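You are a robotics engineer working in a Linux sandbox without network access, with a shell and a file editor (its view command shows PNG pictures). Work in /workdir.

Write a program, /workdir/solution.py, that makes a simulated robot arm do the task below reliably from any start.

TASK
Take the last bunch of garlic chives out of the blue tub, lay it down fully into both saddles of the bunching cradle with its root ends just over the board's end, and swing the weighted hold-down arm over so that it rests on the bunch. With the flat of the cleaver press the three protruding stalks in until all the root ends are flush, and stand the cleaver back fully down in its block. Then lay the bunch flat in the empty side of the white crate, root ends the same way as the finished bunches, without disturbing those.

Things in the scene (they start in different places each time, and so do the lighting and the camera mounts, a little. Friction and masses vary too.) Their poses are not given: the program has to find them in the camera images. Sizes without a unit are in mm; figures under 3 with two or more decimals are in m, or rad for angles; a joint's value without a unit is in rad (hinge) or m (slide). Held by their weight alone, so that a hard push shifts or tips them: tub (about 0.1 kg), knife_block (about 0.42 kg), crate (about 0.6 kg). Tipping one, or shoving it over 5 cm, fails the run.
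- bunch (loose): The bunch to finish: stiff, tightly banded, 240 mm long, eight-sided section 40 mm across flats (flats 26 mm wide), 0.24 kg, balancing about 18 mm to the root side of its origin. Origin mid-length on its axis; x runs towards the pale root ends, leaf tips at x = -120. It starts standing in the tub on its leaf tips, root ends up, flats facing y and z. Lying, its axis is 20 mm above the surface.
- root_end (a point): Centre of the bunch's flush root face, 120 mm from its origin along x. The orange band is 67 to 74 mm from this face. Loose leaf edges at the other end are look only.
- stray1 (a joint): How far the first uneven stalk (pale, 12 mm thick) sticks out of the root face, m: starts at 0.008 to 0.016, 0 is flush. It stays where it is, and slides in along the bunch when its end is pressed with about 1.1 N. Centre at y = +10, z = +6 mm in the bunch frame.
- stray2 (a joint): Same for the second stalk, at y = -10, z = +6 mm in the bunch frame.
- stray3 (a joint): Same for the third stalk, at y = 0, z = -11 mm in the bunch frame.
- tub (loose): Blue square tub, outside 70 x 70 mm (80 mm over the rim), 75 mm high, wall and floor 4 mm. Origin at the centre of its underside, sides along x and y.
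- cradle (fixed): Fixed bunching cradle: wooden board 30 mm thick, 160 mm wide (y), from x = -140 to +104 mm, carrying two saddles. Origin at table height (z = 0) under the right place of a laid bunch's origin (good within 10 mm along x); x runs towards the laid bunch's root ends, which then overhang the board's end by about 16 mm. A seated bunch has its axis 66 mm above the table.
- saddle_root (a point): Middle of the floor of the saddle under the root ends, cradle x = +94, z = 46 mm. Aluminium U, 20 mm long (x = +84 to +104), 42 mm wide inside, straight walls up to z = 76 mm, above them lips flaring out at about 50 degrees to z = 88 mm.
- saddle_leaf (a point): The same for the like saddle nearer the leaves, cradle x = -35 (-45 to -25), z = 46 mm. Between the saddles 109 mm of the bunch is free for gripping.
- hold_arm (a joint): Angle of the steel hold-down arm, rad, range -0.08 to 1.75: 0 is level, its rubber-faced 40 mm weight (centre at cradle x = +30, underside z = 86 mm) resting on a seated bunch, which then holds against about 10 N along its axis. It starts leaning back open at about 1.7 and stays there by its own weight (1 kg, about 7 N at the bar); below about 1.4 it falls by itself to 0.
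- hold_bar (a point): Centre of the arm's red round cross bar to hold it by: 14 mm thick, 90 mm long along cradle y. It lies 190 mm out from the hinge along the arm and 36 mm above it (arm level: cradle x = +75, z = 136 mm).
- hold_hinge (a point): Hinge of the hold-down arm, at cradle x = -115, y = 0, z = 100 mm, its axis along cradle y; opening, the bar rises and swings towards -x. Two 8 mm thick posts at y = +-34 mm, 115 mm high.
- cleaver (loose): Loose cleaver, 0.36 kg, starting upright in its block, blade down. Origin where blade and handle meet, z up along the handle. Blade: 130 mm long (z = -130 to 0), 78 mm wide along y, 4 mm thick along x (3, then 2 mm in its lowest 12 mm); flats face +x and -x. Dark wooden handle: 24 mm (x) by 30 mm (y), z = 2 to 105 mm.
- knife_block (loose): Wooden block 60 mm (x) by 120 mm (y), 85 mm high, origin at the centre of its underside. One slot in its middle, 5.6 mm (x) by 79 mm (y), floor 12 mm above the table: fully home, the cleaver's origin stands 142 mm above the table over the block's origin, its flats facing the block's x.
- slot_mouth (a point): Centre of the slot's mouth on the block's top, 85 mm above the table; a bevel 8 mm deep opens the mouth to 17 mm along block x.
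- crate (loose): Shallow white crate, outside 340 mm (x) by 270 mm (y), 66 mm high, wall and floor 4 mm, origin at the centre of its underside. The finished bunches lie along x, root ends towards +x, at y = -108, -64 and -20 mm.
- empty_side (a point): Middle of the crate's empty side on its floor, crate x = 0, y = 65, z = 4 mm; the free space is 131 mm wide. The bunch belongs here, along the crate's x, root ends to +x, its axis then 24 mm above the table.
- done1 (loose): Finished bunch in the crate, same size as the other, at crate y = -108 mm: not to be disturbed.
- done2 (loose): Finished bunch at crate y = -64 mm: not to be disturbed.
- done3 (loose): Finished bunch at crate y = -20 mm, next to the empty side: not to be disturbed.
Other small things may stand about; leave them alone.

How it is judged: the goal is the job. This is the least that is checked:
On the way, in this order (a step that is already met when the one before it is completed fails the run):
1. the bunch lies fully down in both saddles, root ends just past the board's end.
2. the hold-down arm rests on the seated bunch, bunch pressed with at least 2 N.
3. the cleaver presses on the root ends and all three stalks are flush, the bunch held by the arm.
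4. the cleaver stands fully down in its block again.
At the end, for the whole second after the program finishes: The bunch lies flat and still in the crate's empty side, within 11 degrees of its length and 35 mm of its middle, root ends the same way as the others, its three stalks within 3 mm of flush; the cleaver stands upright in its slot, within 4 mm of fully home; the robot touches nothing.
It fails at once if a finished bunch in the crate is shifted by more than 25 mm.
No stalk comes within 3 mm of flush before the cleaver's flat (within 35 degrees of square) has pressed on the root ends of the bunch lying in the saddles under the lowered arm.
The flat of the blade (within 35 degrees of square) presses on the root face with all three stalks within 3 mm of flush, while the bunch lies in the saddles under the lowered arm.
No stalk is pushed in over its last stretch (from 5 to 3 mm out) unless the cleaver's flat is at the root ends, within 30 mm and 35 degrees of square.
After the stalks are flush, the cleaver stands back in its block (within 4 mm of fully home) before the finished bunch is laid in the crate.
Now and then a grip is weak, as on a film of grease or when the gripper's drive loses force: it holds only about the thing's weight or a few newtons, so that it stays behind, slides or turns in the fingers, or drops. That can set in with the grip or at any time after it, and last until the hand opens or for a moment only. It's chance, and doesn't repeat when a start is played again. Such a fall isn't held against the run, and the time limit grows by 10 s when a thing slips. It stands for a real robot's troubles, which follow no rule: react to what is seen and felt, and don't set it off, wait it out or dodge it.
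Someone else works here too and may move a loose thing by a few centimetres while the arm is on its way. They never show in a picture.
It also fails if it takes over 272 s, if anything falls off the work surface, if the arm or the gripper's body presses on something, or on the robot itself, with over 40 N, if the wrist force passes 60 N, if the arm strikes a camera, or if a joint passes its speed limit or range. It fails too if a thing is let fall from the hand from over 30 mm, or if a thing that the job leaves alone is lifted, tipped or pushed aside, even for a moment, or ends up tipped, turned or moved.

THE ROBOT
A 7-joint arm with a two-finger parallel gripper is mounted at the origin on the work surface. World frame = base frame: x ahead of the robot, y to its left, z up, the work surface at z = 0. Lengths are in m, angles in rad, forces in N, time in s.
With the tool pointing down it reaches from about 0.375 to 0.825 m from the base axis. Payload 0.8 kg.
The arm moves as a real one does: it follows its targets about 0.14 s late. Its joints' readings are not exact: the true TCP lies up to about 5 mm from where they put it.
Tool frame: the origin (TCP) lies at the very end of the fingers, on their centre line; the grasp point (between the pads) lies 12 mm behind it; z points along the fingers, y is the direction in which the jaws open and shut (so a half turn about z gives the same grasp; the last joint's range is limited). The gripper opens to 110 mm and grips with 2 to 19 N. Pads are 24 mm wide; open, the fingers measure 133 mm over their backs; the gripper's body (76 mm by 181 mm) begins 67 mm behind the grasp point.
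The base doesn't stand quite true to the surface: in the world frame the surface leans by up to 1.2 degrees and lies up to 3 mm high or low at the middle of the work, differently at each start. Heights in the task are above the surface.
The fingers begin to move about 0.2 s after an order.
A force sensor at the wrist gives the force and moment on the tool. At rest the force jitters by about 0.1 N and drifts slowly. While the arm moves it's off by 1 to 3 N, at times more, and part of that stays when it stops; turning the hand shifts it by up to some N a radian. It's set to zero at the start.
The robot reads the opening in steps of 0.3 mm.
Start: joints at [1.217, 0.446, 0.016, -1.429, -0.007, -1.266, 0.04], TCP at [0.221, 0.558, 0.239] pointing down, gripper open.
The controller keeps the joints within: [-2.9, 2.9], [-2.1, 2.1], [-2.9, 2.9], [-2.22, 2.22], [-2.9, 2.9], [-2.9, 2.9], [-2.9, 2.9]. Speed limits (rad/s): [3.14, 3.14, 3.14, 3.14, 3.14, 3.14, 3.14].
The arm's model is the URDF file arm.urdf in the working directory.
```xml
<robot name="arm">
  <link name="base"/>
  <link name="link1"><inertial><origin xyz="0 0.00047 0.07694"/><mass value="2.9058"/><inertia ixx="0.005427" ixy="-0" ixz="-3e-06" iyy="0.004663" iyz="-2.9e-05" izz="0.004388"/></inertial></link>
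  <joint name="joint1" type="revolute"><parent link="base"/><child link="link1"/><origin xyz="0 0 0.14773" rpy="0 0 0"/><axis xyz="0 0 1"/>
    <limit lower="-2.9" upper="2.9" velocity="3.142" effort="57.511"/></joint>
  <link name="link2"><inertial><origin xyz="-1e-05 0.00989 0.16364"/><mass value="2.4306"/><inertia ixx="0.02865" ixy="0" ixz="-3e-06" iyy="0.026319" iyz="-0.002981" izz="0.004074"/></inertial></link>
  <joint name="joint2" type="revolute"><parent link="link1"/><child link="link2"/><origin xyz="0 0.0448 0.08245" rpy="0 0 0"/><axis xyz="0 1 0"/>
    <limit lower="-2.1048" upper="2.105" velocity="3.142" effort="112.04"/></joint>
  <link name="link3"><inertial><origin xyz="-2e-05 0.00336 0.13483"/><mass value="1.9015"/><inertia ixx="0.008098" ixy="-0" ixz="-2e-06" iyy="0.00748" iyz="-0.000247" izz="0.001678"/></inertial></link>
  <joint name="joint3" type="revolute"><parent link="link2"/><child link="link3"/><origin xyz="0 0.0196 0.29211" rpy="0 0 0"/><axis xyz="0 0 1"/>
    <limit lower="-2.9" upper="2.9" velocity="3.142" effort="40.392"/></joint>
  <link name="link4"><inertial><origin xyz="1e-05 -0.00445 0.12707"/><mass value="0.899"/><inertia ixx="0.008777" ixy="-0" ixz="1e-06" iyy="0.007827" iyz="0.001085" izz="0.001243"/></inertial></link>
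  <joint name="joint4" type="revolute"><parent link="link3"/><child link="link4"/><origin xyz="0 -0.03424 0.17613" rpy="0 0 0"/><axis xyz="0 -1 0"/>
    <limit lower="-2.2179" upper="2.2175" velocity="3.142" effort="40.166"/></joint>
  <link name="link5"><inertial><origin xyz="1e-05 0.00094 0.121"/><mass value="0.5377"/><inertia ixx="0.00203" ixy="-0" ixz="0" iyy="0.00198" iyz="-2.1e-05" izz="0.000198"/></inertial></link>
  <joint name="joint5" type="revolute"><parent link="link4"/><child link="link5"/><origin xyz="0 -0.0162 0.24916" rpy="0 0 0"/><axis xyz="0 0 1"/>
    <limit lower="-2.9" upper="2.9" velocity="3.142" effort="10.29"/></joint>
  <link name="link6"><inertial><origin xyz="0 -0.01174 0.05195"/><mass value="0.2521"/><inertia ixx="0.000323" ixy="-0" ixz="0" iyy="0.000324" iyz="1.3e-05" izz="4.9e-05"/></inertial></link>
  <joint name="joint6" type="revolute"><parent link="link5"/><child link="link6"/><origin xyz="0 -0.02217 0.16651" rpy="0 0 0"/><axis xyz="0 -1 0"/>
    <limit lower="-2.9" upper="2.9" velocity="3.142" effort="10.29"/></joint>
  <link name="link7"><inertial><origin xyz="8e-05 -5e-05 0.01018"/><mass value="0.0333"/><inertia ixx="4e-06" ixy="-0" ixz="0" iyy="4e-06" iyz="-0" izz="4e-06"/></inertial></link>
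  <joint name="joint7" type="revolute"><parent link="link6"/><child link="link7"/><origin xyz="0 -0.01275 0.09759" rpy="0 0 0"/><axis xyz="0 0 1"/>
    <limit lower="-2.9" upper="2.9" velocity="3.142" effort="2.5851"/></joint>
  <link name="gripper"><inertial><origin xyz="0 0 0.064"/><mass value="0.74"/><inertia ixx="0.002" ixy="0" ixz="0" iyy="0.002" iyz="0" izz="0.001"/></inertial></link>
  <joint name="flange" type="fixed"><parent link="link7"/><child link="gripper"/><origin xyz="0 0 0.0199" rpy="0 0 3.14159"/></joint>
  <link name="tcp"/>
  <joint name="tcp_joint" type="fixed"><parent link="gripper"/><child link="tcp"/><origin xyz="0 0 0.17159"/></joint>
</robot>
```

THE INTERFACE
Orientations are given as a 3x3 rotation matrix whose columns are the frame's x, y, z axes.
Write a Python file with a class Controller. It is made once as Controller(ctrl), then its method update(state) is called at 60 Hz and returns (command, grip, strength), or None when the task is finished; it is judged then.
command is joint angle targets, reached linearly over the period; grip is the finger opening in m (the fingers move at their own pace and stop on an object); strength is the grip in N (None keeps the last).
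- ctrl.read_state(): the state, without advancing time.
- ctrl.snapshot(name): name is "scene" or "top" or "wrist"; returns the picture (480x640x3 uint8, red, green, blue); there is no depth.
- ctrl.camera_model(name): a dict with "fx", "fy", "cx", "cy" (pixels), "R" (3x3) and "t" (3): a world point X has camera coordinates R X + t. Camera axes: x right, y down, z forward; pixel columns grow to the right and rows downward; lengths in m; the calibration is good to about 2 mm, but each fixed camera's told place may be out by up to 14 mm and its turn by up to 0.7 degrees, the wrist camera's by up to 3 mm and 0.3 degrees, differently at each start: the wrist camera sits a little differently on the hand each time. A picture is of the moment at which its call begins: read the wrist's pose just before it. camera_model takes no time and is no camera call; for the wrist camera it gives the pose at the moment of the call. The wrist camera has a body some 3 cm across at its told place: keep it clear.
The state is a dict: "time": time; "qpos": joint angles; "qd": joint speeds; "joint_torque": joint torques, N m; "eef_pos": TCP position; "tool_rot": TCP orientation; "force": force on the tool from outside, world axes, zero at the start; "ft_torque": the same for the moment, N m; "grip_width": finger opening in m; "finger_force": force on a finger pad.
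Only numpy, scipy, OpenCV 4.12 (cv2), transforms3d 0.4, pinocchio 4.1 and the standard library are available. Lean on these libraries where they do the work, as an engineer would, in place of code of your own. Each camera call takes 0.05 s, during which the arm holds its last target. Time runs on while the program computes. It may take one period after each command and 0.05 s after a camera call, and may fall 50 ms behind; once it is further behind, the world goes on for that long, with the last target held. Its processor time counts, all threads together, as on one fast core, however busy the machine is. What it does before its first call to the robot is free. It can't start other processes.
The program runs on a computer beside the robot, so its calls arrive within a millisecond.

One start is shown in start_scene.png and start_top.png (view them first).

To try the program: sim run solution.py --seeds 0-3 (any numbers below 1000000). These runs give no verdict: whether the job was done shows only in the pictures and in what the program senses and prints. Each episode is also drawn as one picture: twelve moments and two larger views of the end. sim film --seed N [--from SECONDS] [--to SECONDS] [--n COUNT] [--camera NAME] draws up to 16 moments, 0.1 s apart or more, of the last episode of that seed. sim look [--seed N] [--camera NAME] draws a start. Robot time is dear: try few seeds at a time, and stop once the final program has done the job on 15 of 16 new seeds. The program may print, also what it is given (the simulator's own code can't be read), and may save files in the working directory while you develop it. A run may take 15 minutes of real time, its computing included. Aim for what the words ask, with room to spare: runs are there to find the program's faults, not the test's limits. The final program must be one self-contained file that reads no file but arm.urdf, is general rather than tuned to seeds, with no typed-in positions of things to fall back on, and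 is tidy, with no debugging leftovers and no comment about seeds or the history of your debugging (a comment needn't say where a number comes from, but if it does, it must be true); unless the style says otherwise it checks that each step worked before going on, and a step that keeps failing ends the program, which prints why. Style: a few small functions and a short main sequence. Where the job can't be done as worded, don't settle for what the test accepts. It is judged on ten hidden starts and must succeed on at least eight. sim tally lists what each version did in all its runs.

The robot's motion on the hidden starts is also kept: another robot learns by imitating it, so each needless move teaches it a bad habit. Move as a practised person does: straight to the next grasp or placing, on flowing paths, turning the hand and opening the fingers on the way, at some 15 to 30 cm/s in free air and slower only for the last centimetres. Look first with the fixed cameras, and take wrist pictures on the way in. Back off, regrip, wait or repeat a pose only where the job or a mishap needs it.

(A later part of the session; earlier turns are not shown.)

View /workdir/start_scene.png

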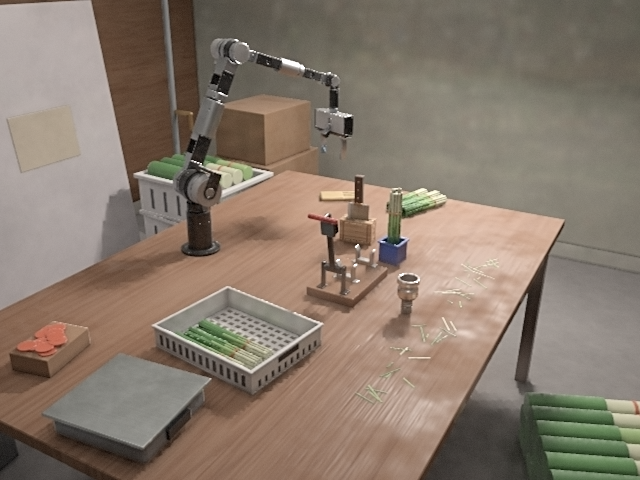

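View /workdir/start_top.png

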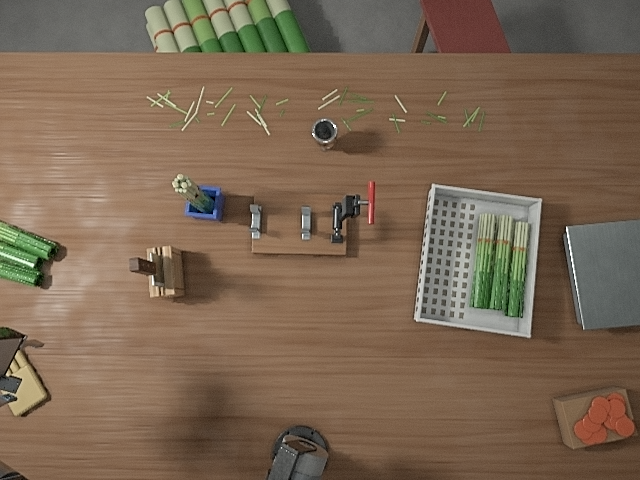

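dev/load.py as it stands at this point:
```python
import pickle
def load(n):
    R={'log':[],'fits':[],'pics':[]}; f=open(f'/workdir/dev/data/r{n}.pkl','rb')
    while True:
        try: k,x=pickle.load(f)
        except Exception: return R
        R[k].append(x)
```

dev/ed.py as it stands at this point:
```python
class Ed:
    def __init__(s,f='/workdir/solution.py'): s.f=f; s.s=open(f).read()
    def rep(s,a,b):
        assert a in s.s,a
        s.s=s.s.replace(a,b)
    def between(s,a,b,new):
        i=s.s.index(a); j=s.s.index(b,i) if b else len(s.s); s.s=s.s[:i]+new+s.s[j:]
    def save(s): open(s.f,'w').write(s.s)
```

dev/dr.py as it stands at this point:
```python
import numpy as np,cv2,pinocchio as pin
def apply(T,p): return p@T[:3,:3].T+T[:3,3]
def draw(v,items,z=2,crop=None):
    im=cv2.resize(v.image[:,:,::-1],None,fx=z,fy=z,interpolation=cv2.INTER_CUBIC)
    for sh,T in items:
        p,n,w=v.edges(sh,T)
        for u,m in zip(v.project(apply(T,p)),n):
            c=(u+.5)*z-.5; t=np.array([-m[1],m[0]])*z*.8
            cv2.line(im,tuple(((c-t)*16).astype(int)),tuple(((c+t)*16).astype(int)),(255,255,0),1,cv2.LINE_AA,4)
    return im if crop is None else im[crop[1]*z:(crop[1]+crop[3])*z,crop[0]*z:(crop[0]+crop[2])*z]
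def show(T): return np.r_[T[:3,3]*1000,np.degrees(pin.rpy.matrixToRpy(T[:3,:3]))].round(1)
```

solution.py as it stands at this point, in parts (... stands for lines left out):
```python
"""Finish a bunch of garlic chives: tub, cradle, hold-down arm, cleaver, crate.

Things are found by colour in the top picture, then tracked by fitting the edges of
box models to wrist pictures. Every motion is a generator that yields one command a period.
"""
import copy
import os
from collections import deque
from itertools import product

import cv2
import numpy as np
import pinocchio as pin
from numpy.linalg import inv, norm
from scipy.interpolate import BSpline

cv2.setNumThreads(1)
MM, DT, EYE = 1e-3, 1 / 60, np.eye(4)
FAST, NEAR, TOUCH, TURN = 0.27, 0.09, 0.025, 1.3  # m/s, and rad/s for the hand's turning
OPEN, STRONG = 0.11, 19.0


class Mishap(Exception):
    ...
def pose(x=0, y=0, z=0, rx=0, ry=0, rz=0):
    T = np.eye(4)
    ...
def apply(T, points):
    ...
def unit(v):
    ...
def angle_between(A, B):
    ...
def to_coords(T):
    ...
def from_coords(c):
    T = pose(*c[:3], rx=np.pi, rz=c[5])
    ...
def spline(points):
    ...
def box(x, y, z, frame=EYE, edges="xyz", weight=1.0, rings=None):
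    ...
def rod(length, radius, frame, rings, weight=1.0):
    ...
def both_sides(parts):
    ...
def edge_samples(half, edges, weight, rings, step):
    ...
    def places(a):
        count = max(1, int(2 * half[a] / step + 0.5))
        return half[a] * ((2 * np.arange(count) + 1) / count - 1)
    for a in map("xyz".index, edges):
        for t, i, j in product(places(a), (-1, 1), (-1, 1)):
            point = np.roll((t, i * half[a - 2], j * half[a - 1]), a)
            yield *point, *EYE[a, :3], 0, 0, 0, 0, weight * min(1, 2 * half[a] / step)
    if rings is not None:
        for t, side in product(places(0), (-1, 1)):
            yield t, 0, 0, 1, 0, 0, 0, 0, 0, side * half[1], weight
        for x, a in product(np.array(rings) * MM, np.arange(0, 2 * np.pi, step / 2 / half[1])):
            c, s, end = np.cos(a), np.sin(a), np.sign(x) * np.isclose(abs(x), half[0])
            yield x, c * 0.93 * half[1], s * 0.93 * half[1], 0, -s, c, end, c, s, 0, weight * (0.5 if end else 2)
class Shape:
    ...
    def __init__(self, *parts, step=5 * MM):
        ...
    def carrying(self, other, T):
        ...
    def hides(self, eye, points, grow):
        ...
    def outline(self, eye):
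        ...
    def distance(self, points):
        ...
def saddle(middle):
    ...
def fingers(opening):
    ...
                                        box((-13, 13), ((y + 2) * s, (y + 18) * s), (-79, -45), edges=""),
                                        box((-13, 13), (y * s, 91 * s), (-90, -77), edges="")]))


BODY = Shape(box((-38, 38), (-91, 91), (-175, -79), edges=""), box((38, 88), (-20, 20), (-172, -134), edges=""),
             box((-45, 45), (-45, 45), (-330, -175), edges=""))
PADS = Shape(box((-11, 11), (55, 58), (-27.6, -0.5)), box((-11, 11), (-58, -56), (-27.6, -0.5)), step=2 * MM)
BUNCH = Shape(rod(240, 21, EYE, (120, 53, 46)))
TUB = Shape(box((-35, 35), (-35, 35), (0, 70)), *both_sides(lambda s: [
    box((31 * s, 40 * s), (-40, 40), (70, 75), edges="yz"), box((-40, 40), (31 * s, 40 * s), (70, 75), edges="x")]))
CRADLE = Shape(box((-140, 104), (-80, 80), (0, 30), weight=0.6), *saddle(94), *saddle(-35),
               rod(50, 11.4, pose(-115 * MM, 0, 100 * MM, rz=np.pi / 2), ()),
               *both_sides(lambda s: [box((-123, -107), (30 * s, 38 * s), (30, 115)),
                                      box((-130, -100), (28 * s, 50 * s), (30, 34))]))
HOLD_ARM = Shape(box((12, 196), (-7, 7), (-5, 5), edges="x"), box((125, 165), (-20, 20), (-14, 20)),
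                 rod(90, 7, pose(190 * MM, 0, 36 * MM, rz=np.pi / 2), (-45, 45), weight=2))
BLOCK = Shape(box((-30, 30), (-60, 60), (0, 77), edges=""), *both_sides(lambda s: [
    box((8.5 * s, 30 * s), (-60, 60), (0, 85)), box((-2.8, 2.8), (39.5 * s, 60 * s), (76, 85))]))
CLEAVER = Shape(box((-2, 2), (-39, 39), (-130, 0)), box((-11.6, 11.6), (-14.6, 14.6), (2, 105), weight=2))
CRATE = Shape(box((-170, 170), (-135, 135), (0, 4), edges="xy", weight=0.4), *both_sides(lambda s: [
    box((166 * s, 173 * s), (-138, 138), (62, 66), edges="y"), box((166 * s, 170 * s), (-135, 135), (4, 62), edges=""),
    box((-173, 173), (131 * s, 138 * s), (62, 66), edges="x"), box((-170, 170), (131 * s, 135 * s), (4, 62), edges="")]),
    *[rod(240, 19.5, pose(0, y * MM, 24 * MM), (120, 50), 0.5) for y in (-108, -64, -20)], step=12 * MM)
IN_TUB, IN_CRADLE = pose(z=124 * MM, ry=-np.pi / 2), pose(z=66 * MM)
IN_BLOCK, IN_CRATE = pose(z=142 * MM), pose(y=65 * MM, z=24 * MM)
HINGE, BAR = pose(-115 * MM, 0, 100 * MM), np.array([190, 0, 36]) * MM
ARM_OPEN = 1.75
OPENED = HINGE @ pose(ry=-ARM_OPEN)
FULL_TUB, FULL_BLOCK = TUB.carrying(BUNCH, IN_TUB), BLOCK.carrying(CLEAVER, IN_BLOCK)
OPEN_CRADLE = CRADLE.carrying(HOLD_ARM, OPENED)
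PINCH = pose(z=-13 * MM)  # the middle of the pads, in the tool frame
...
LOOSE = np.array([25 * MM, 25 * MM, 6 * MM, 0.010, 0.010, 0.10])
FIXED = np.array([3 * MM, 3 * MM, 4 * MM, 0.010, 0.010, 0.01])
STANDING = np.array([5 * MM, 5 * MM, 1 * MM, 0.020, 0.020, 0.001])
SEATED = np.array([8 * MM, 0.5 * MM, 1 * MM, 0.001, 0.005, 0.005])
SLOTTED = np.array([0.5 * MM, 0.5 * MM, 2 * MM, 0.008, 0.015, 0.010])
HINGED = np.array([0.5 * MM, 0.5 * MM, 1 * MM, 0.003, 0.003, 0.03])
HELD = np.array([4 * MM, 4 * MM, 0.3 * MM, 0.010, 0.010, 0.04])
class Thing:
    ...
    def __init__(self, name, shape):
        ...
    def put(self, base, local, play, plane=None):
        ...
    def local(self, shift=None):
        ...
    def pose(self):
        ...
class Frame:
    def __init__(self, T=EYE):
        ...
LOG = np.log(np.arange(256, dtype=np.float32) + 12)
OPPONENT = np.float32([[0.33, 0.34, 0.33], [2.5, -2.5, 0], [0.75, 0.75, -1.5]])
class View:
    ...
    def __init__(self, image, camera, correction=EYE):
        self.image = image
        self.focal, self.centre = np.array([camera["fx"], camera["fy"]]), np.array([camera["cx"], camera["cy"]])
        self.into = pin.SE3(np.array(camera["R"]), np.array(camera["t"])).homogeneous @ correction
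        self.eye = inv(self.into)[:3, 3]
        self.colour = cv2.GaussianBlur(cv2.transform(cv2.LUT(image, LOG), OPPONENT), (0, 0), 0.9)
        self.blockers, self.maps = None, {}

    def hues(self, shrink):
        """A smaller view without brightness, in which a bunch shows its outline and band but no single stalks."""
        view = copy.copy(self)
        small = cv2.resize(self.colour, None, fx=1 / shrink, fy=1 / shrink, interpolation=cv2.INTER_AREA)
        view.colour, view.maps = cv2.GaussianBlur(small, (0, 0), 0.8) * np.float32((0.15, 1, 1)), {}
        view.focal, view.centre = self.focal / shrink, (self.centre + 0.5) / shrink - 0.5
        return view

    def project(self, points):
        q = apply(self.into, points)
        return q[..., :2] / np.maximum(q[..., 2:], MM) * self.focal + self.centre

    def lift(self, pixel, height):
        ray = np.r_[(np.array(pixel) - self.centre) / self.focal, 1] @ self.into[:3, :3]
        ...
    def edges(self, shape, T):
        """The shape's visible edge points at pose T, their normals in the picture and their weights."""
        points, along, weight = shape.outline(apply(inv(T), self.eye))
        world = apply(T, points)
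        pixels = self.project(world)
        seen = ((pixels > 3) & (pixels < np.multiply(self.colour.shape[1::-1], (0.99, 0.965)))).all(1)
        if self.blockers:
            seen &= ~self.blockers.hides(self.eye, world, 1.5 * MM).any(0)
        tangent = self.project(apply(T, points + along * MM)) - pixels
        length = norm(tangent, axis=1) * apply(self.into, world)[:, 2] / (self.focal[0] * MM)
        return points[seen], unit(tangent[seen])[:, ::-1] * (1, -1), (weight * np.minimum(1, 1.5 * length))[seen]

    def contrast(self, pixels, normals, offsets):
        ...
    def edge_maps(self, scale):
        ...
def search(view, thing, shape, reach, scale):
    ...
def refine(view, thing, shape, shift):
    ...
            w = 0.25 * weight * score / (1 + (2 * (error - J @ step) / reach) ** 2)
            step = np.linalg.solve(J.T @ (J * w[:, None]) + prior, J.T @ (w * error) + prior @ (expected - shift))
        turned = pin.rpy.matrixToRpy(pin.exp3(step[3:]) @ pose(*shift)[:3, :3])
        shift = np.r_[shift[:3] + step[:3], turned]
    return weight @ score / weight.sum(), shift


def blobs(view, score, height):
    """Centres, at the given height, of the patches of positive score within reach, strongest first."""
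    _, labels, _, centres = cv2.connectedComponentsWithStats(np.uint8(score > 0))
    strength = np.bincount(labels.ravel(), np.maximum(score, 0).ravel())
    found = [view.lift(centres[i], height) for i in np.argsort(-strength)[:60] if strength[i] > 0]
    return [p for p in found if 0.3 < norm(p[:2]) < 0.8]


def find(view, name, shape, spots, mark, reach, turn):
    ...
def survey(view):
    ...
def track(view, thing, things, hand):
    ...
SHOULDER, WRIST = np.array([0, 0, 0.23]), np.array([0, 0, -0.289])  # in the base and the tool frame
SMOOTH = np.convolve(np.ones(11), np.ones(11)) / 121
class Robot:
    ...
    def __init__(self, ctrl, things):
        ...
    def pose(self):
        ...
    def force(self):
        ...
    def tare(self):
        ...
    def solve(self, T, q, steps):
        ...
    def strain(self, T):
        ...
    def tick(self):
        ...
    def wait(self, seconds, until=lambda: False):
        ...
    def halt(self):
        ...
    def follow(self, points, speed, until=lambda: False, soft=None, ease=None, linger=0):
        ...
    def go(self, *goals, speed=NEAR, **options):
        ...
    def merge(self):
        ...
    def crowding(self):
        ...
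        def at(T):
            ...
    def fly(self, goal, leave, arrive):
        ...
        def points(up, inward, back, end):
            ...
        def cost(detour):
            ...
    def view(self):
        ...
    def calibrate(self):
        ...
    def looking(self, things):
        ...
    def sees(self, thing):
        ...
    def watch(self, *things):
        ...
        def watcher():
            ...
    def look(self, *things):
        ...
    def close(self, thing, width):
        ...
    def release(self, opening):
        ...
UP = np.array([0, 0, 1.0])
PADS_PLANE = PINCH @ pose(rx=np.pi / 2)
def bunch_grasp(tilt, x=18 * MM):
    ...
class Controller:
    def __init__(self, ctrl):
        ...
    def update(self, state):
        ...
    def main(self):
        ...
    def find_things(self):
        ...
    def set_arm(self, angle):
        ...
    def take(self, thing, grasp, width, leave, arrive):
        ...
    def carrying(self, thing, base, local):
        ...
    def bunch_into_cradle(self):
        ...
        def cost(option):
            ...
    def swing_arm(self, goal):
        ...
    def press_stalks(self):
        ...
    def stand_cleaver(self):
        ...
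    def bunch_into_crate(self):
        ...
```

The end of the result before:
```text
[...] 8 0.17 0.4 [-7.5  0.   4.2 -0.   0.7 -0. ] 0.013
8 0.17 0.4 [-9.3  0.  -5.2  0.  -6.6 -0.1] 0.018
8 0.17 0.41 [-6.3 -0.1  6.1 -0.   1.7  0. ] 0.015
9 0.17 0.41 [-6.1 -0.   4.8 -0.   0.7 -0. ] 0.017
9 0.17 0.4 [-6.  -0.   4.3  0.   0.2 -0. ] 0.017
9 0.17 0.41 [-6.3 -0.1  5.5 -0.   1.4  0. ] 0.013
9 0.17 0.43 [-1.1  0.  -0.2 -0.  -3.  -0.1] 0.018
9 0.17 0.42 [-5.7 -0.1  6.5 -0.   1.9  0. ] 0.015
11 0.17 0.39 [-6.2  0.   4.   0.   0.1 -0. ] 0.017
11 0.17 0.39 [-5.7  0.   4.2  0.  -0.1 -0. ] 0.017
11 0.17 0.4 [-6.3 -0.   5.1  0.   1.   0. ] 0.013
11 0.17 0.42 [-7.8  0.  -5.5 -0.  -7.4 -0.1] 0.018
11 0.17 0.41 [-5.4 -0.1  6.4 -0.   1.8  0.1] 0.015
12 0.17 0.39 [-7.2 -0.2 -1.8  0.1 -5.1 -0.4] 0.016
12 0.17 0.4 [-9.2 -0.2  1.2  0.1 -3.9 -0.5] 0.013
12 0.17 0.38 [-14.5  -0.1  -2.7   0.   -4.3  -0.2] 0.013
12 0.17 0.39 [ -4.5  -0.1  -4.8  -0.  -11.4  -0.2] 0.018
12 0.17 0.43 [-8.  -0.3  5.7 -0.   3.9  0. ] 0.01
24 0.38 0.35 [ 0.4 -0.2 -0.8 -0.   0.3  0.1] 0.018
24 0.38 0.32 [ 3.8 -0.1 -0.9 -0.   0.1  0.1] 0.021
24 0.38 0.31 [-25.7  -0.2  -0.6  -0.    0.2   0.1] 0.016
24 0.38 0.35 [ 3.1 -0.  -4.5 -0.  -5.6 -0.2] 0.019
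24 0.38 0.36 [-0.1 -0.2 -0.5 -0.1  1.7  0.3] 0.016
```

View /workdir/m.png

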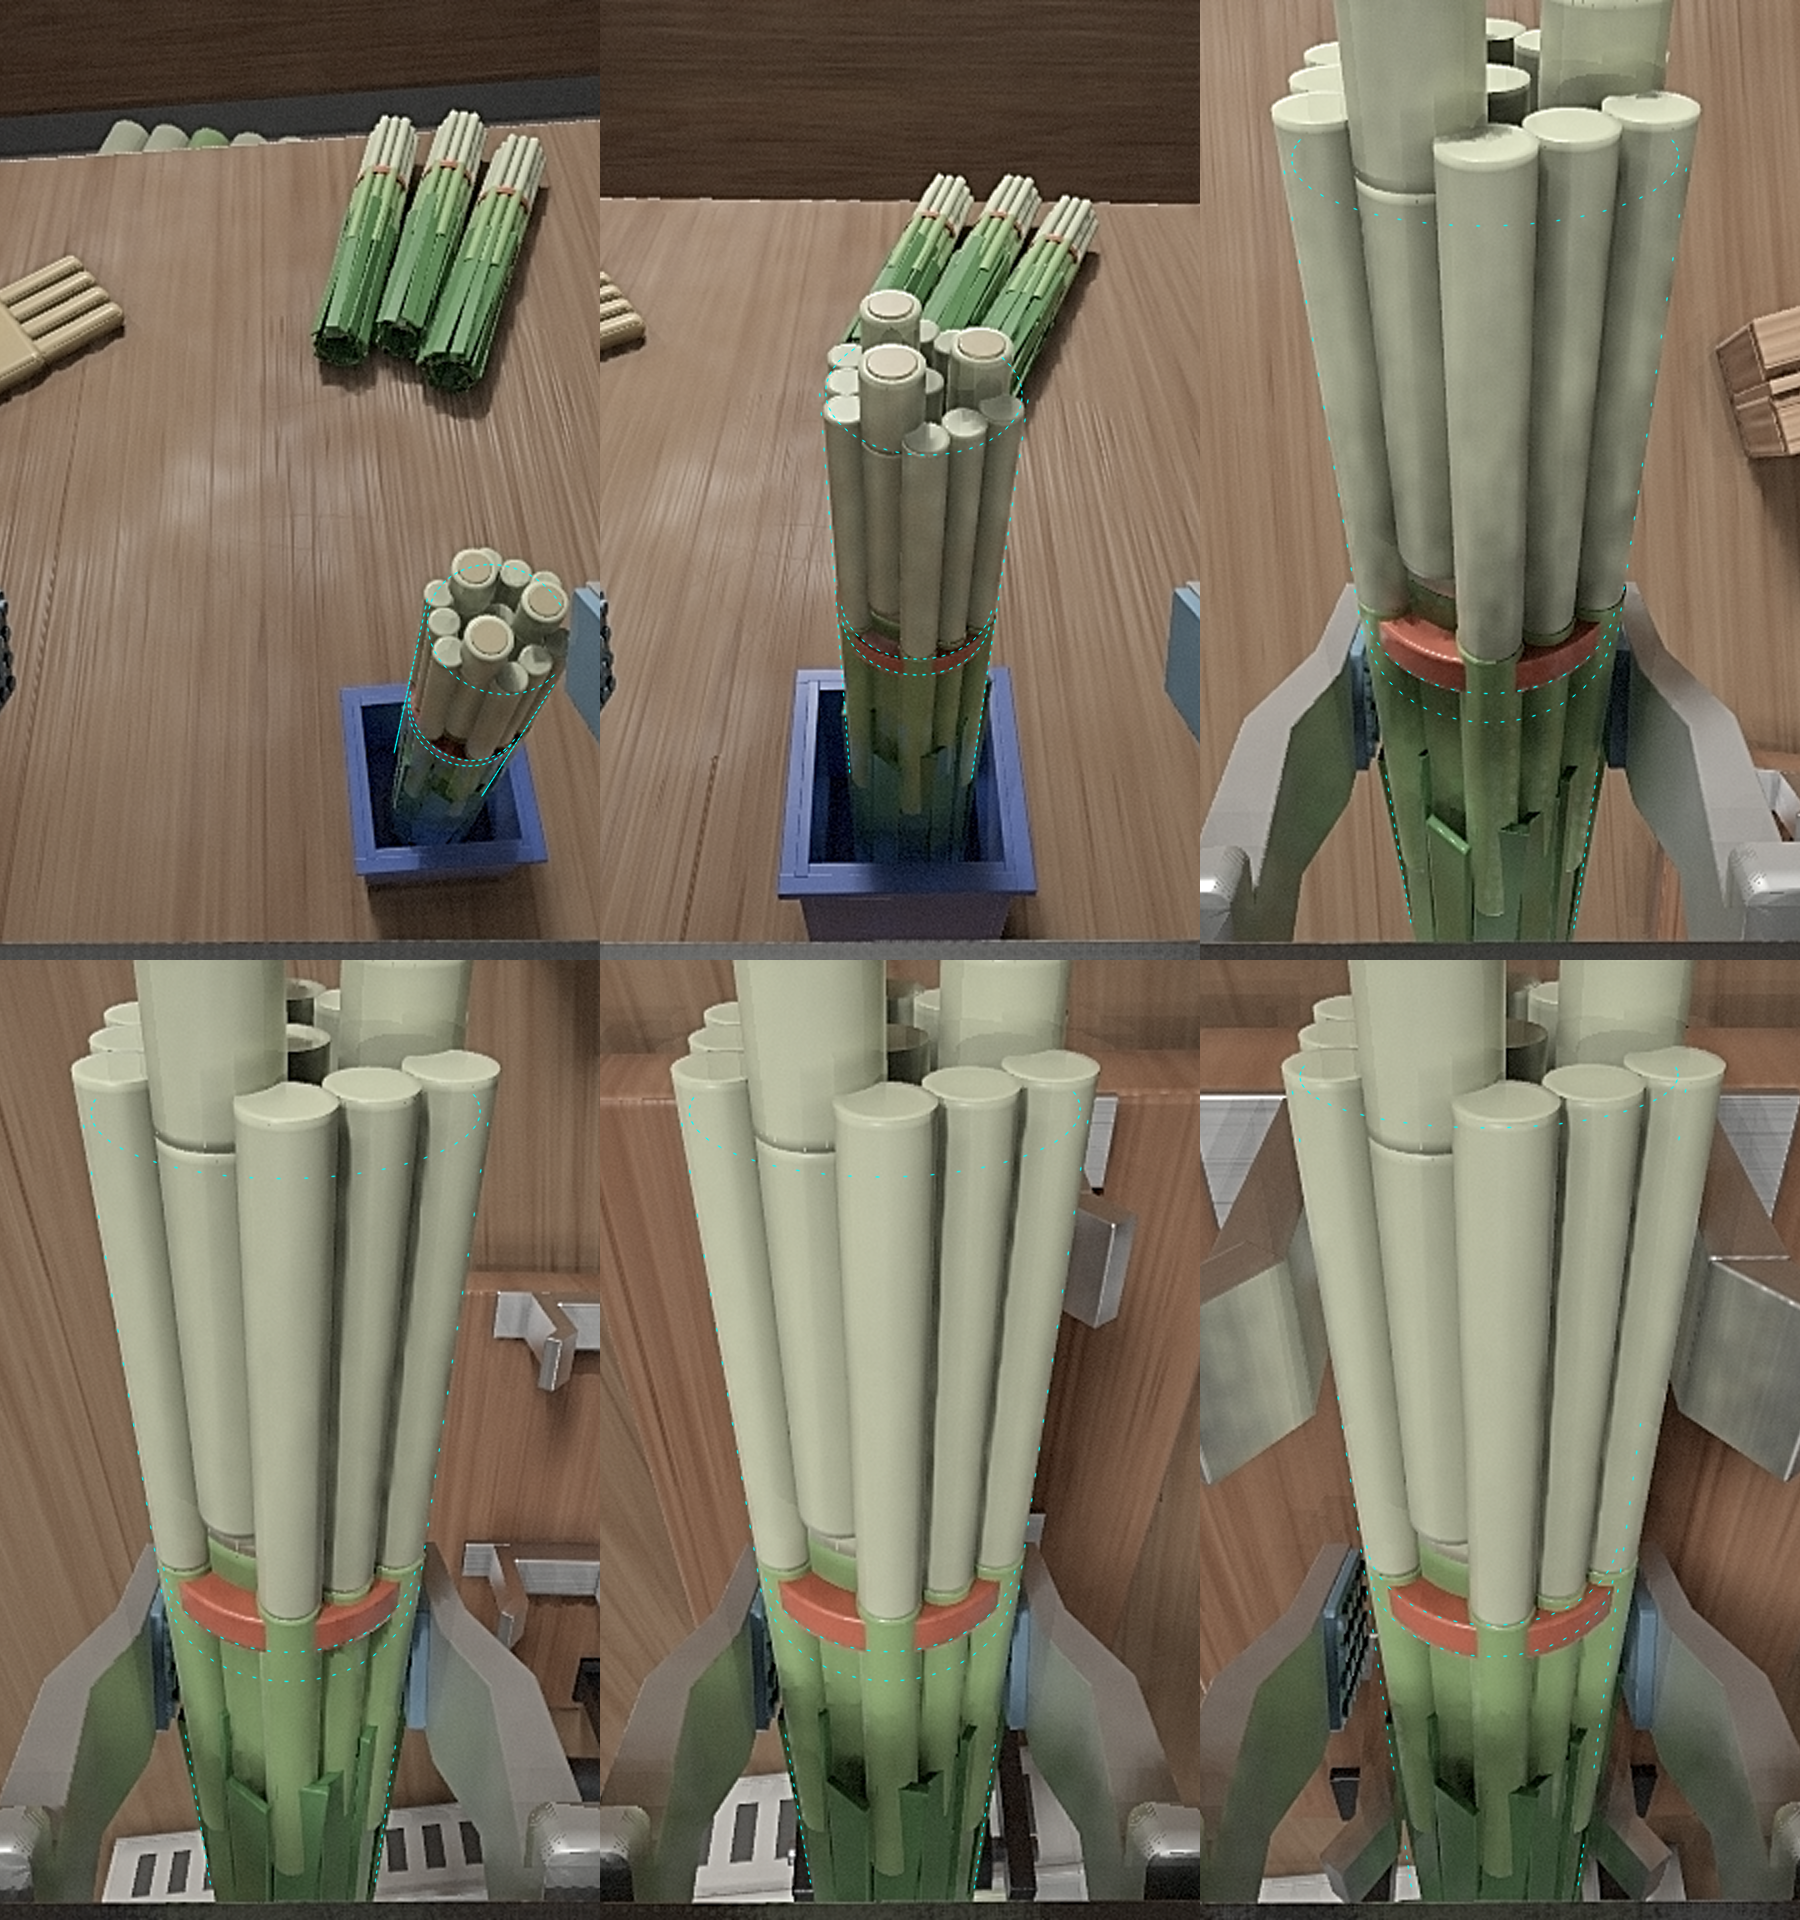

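```bash
cd /workdir; cat > dev/t9.py <<'E'
import sys; sys.path[:0]=['.','dev']
from solution import *; from load import load; import pickle
R=load(0); out=[]
ims=[R['pics'][i][:2] for i in (7,9,12,15,23,41,42,43)]
e=pickle.load(open('dev/data/e1.pkl','rb'))[1]; ims+=[e[22][:2]]+[pickle.load(open(f'dev/data/s{i}.pkl','rb'))['top'] for i in (5,18,7)]
for im,cam in ims:
    v=View(im,cam); L,r,y=v.colour.transpose(2,0,1); o=im[:,:,::-1]//2
    o[(r<.15)&(y-r>.17)&(y>.08)]=(255,255,255); o[(r<-.25)&(y>0)]=(0,255,0); o[(r>1.0)&(y>.55)]=(0,128,255); out.append(o)
cv2.imwrite('m.png',np.vstack([np.hstack(out[i:i+3]) for i in range(0,12,3)]))
v=View(*ims[2]); print([v.colour[y,x].round(2) for x,y in ((320,150),(290,335),(330,380),(450,170),(180,60))])
v=View(*ims[4]); print([v.colour[y,x].round(2) for x,y in ((580,230),)])
E
python3 dev/t9.py
```

View /workdir/m.png

```text
[array([ 5.23, -0.03,  0.19], dtype=float32), array([4.85, 1.29, 0.69], dtype=float32), array([ 4.63, -0.35,  0.38], dtype=float32), array([ 4.86, -0.  ,  0.13], dtype=float32), array([4.72, 0.67, 0.55], dtype=float32)]
[array([ 4.25, -0.63,  0.31], dtype=float32)]
```

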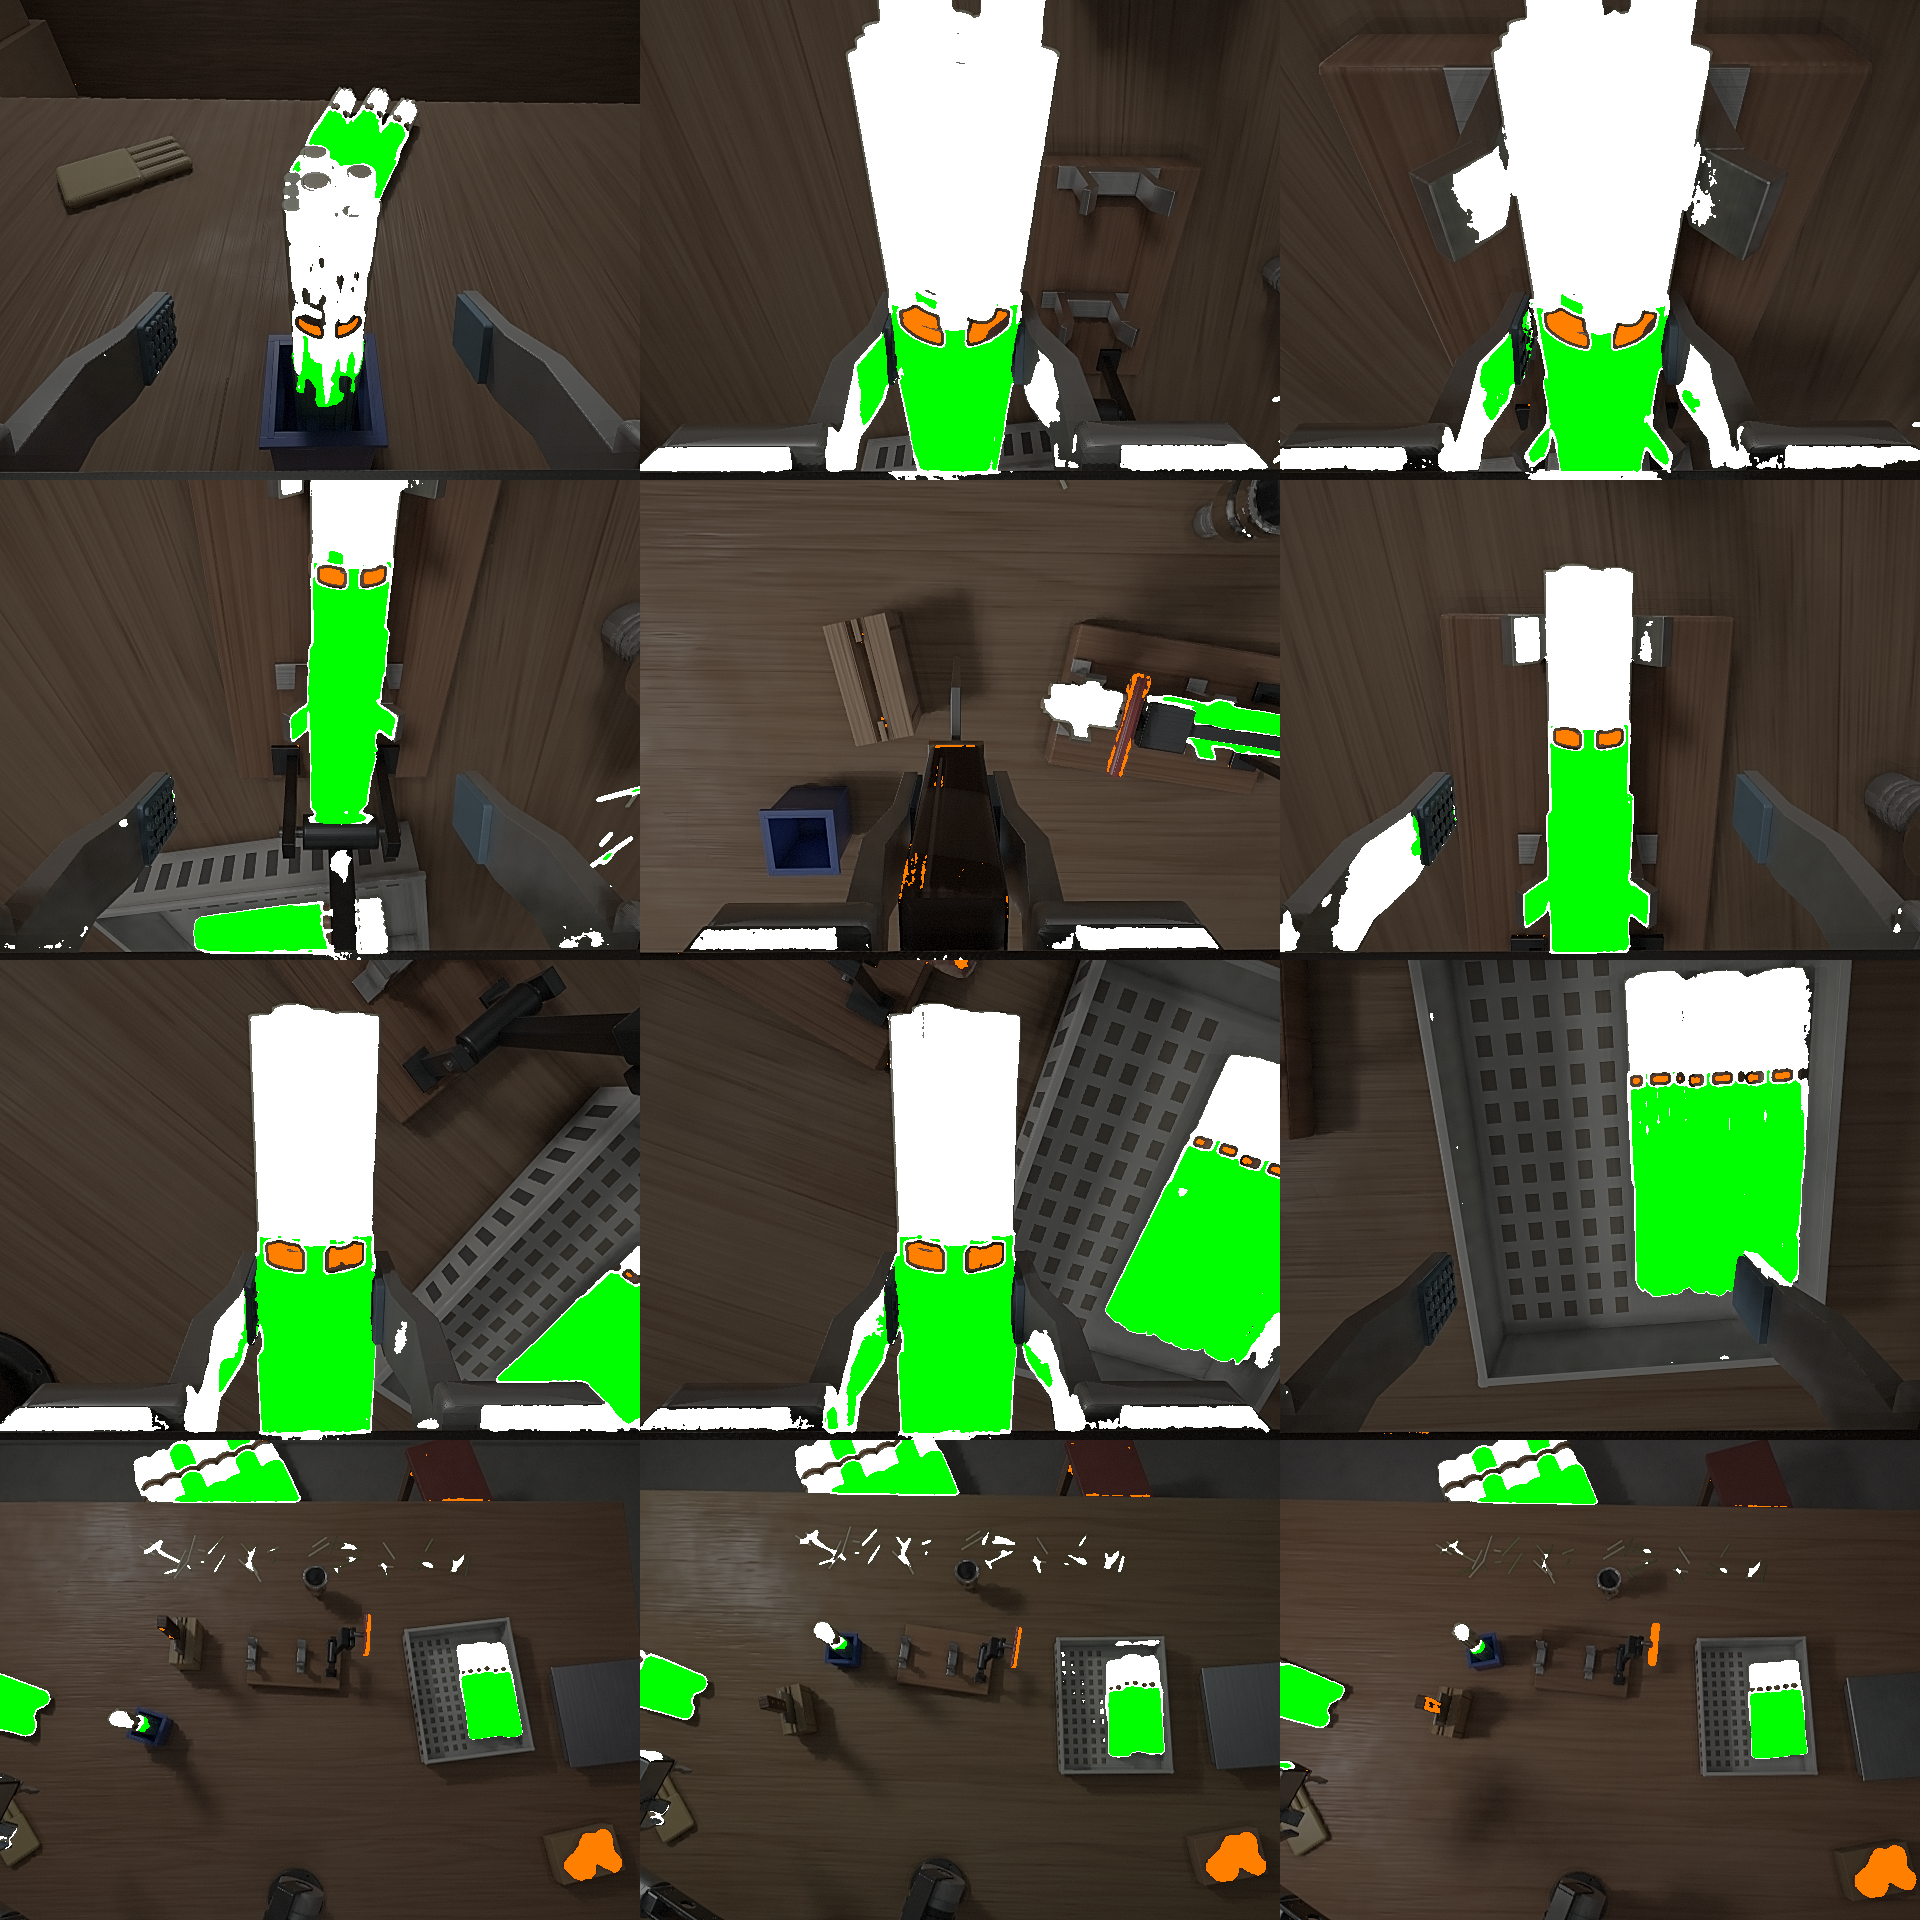

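```bash
cd /workdir; python3 - <<'E'
import sys; sys.path.insert(0,'dev')
from ed import Ed
e=Ed()
e.rep("import copy\n","")
e.rep("from scipy.interpolate import BSpline\n","from scipy.interpolate import BSpline\nfrom scipy.spatial.transform import Rotation\n")
e.between("    def hues(self","    def project(self",'''    def bunch_maps(self):
        """Where the picture looks like the bunch's pale stalks, its leaves, its band, and none of them."""
        _, red, yellow = cv2.split(self.colour)
        pale = np.float32((red < 0.22) & (yellow - red > 0.15) & (yellow > 0.08))
        green, band = np.float32((red < -0.25) & (yellow > 0)), np.float32((red > 0.9) & (yellow > 0.45))
        stalks = np.maximum(pale, green)
        return [stalks - 0.5 * green, 0.5 * (stalks + green), band, 1 - stalks]

    def project(self''')
e.rep("seen = ((pixels > 3) & (pixels < np.multiply(self.colour.shape[1::-1], (0.99, 0.965)))).all(1)","seen = ((pixels > 4) & (pixels < (635, 464))).all(1)")
e.rep("(120, 53, 46)))","(120, -120)))")
e.rep("            yield x, c * 0.93 * half[1], s * 0.93 * half[1], 0, -s, c, end, c, s, 0, weight * (0.5 if end else 2)","            yield x, c * half[1], s * half[1], 0, -s, c, np.sign(x), c, s, 0, weight")
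e.rep("c, s, end = np.cos(a), np.sin(a), np.sign(x) * np.isclose(abs(x), half[0])","c, s = np.cos(a), np.sin(a)")
e.rep("def blobs(",'''# Spots on and beside the bunch: along it, sideways and towards the camera (mm), which map, weight.
BUNCH_SPOTS = np.array(
    [(x, s * y, z, kind, 1) for x in range(-112, 120, 12) if abs(x - 50) > 7 for s in (-1, 1)
     for y, z, kind in ((9, 17, x < 50), (19, 0, x < 50), (24, 0, 3))]
    + [(49.5, y, z, 2, 4) for y, z in ((-13, 14), (-8, 17), (8, 17), (13, 14))]
    + [(x, y, 0, 3, 1) for x in (-135, 142) for y in (-12, 0, 12)])


def fit_bunch(view, thing):
    """Fit the bunch to its colours by sampling ever nearer to the best poses: the quality and the shift."""
    plane, expected, spots = thing.base.pose @ thing.plane, thing.shift * (1, 1, 0, 0, 0, 1), BUNCH_SPOTS
    blur = max(0.7, 0.7 * MM * view.focal[0] / norm(thing.pose[:3, 3] - view.eye))
    maps = np.array([cv2.GaussianBlur(cv2.pyrDown(m), (0, 0), blur) for m in view.bunch_maps()])
    shift, spread, random = thing.shift, np.diag(thing.play ** 2) * 2, np.random.default_rng(0)
    for _ in range(9):
        trials = np.vstack([shift, random.multivariate_normal(shift, spread, 200, method="cholesky")])
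        turns = plane[:3, :3] @ Rotation.from_euler("xyz", trials[:, 3:]).as_matrix()
        middle, axis = apply(plane, trials[:, :3]) + turns @ thing.model[:3, 3], turns @ thing.model[:3, 0]
        side = unit(np.cross(view.eye - middle, axis))
        points = middle[:, None] + spots[:, :3] * MM @ np.stack([axis, side, np.cross(axis, side)], 1)
        pixels = view.project(points)
        seen = ((pixels[0] > 0) & (pixels[0] < (639, 460))).all(1)
        if view.blockers:
            seen &= ~view.blockers.hides(view.eye, points[0], 0).any(0)
        if seen.sum() < 25:
            return 0, shift
        col, row = np.clip(pixels[:, seen] / 2 + 0.5, 0, (319, 230)).astype(int).transpose(2, 0, 1)
        match = maps[spots[seen, 3].astype(int), row, col] @ spots[seen, 4] / spots[seen, 4].sum()
        best = trials[np.argsort(0.003 * (((trials - expected) / thing.play) ** 2).sum(1) - match)[:20]]
        shift, spread = best.mean(0), 0.3 * spread + np.cov(best.T)
    return match[0], shift


def blobs(''')
e.save()
E
cat > dev/t8.py <<'E'
import sys; sys.path[:0]=['.','dev']
from solution import *; from dr import draw,show; from load import load
import time
np.set_printoptions(suppress=True,linewidth=200,precision=1)
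R=load(0); out=[]
fits={f['pic']:f for f in R['fits'] if f['name']=='bunch'}
st=lambda t:min(R['log'],key=lambda l:abs(l['st']['time']-t))['st']
Hm=lambda s:pin.SE3(s['tool_rot'],s['eef_pos']).homogeneous
for i in (6,7,8,9,11,12,24,15,16,41,42,43):
    im,cam,a,t=R['pics'][i]; v=View(im,cam,*a); H=Hm(st(t)); v.blockers=Shape().carrying(fingers(st(t)['grip_width']),H)
    cr=[f for f in R['fits'] if f['name']=='cradle' and f['pic']<=i]
    T=fits[i]['pose'] if i in fits else (H@inv(bunch_grasp(0)) if i>41 else cr[-1]['pose']@IN_CRADLE)
    th=Thing('b',BUNCH)
    for dx,dr in ((0,0),(.02,0),(-.02,.0),(.01,.25),(0,-.25)):
        P=T@pose(.018,rx=np.pi/2)
        th.put(Frame(),P@pose(dx,0,rz=dr)@inv(P)@T,np.array([.015,.003,.001,.01,.01,.15]),P); t=time.time()
        q,sh=fit_bunch(v,th); print(i,round(q,2),show(inv(T)@th.local(sh)),round(time.time()-t,3))
    out.append(draw(v,[(BUNCH,th.local(sh))],1))
cv2.imwrite('m.png',np.vstack([np.hstack(out[i:i+3]) for i in range(0,12,3)]))
E
OMP_NUM_THREADS=1 python3 dev/t8.py
```

```text
Traceback (most recent call last):
  File "/workdir/dev/t8.py", line 2, in <module>
    from solution import *; from dr import draw,show; from load import load
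    ^^^^^^^^^^^^^^^^^^^^^^
  File "/workdir/solution.py", line 248
    def project(self    def project(self, points):
                        ^^^
SyntaxError: invalid syntax
```

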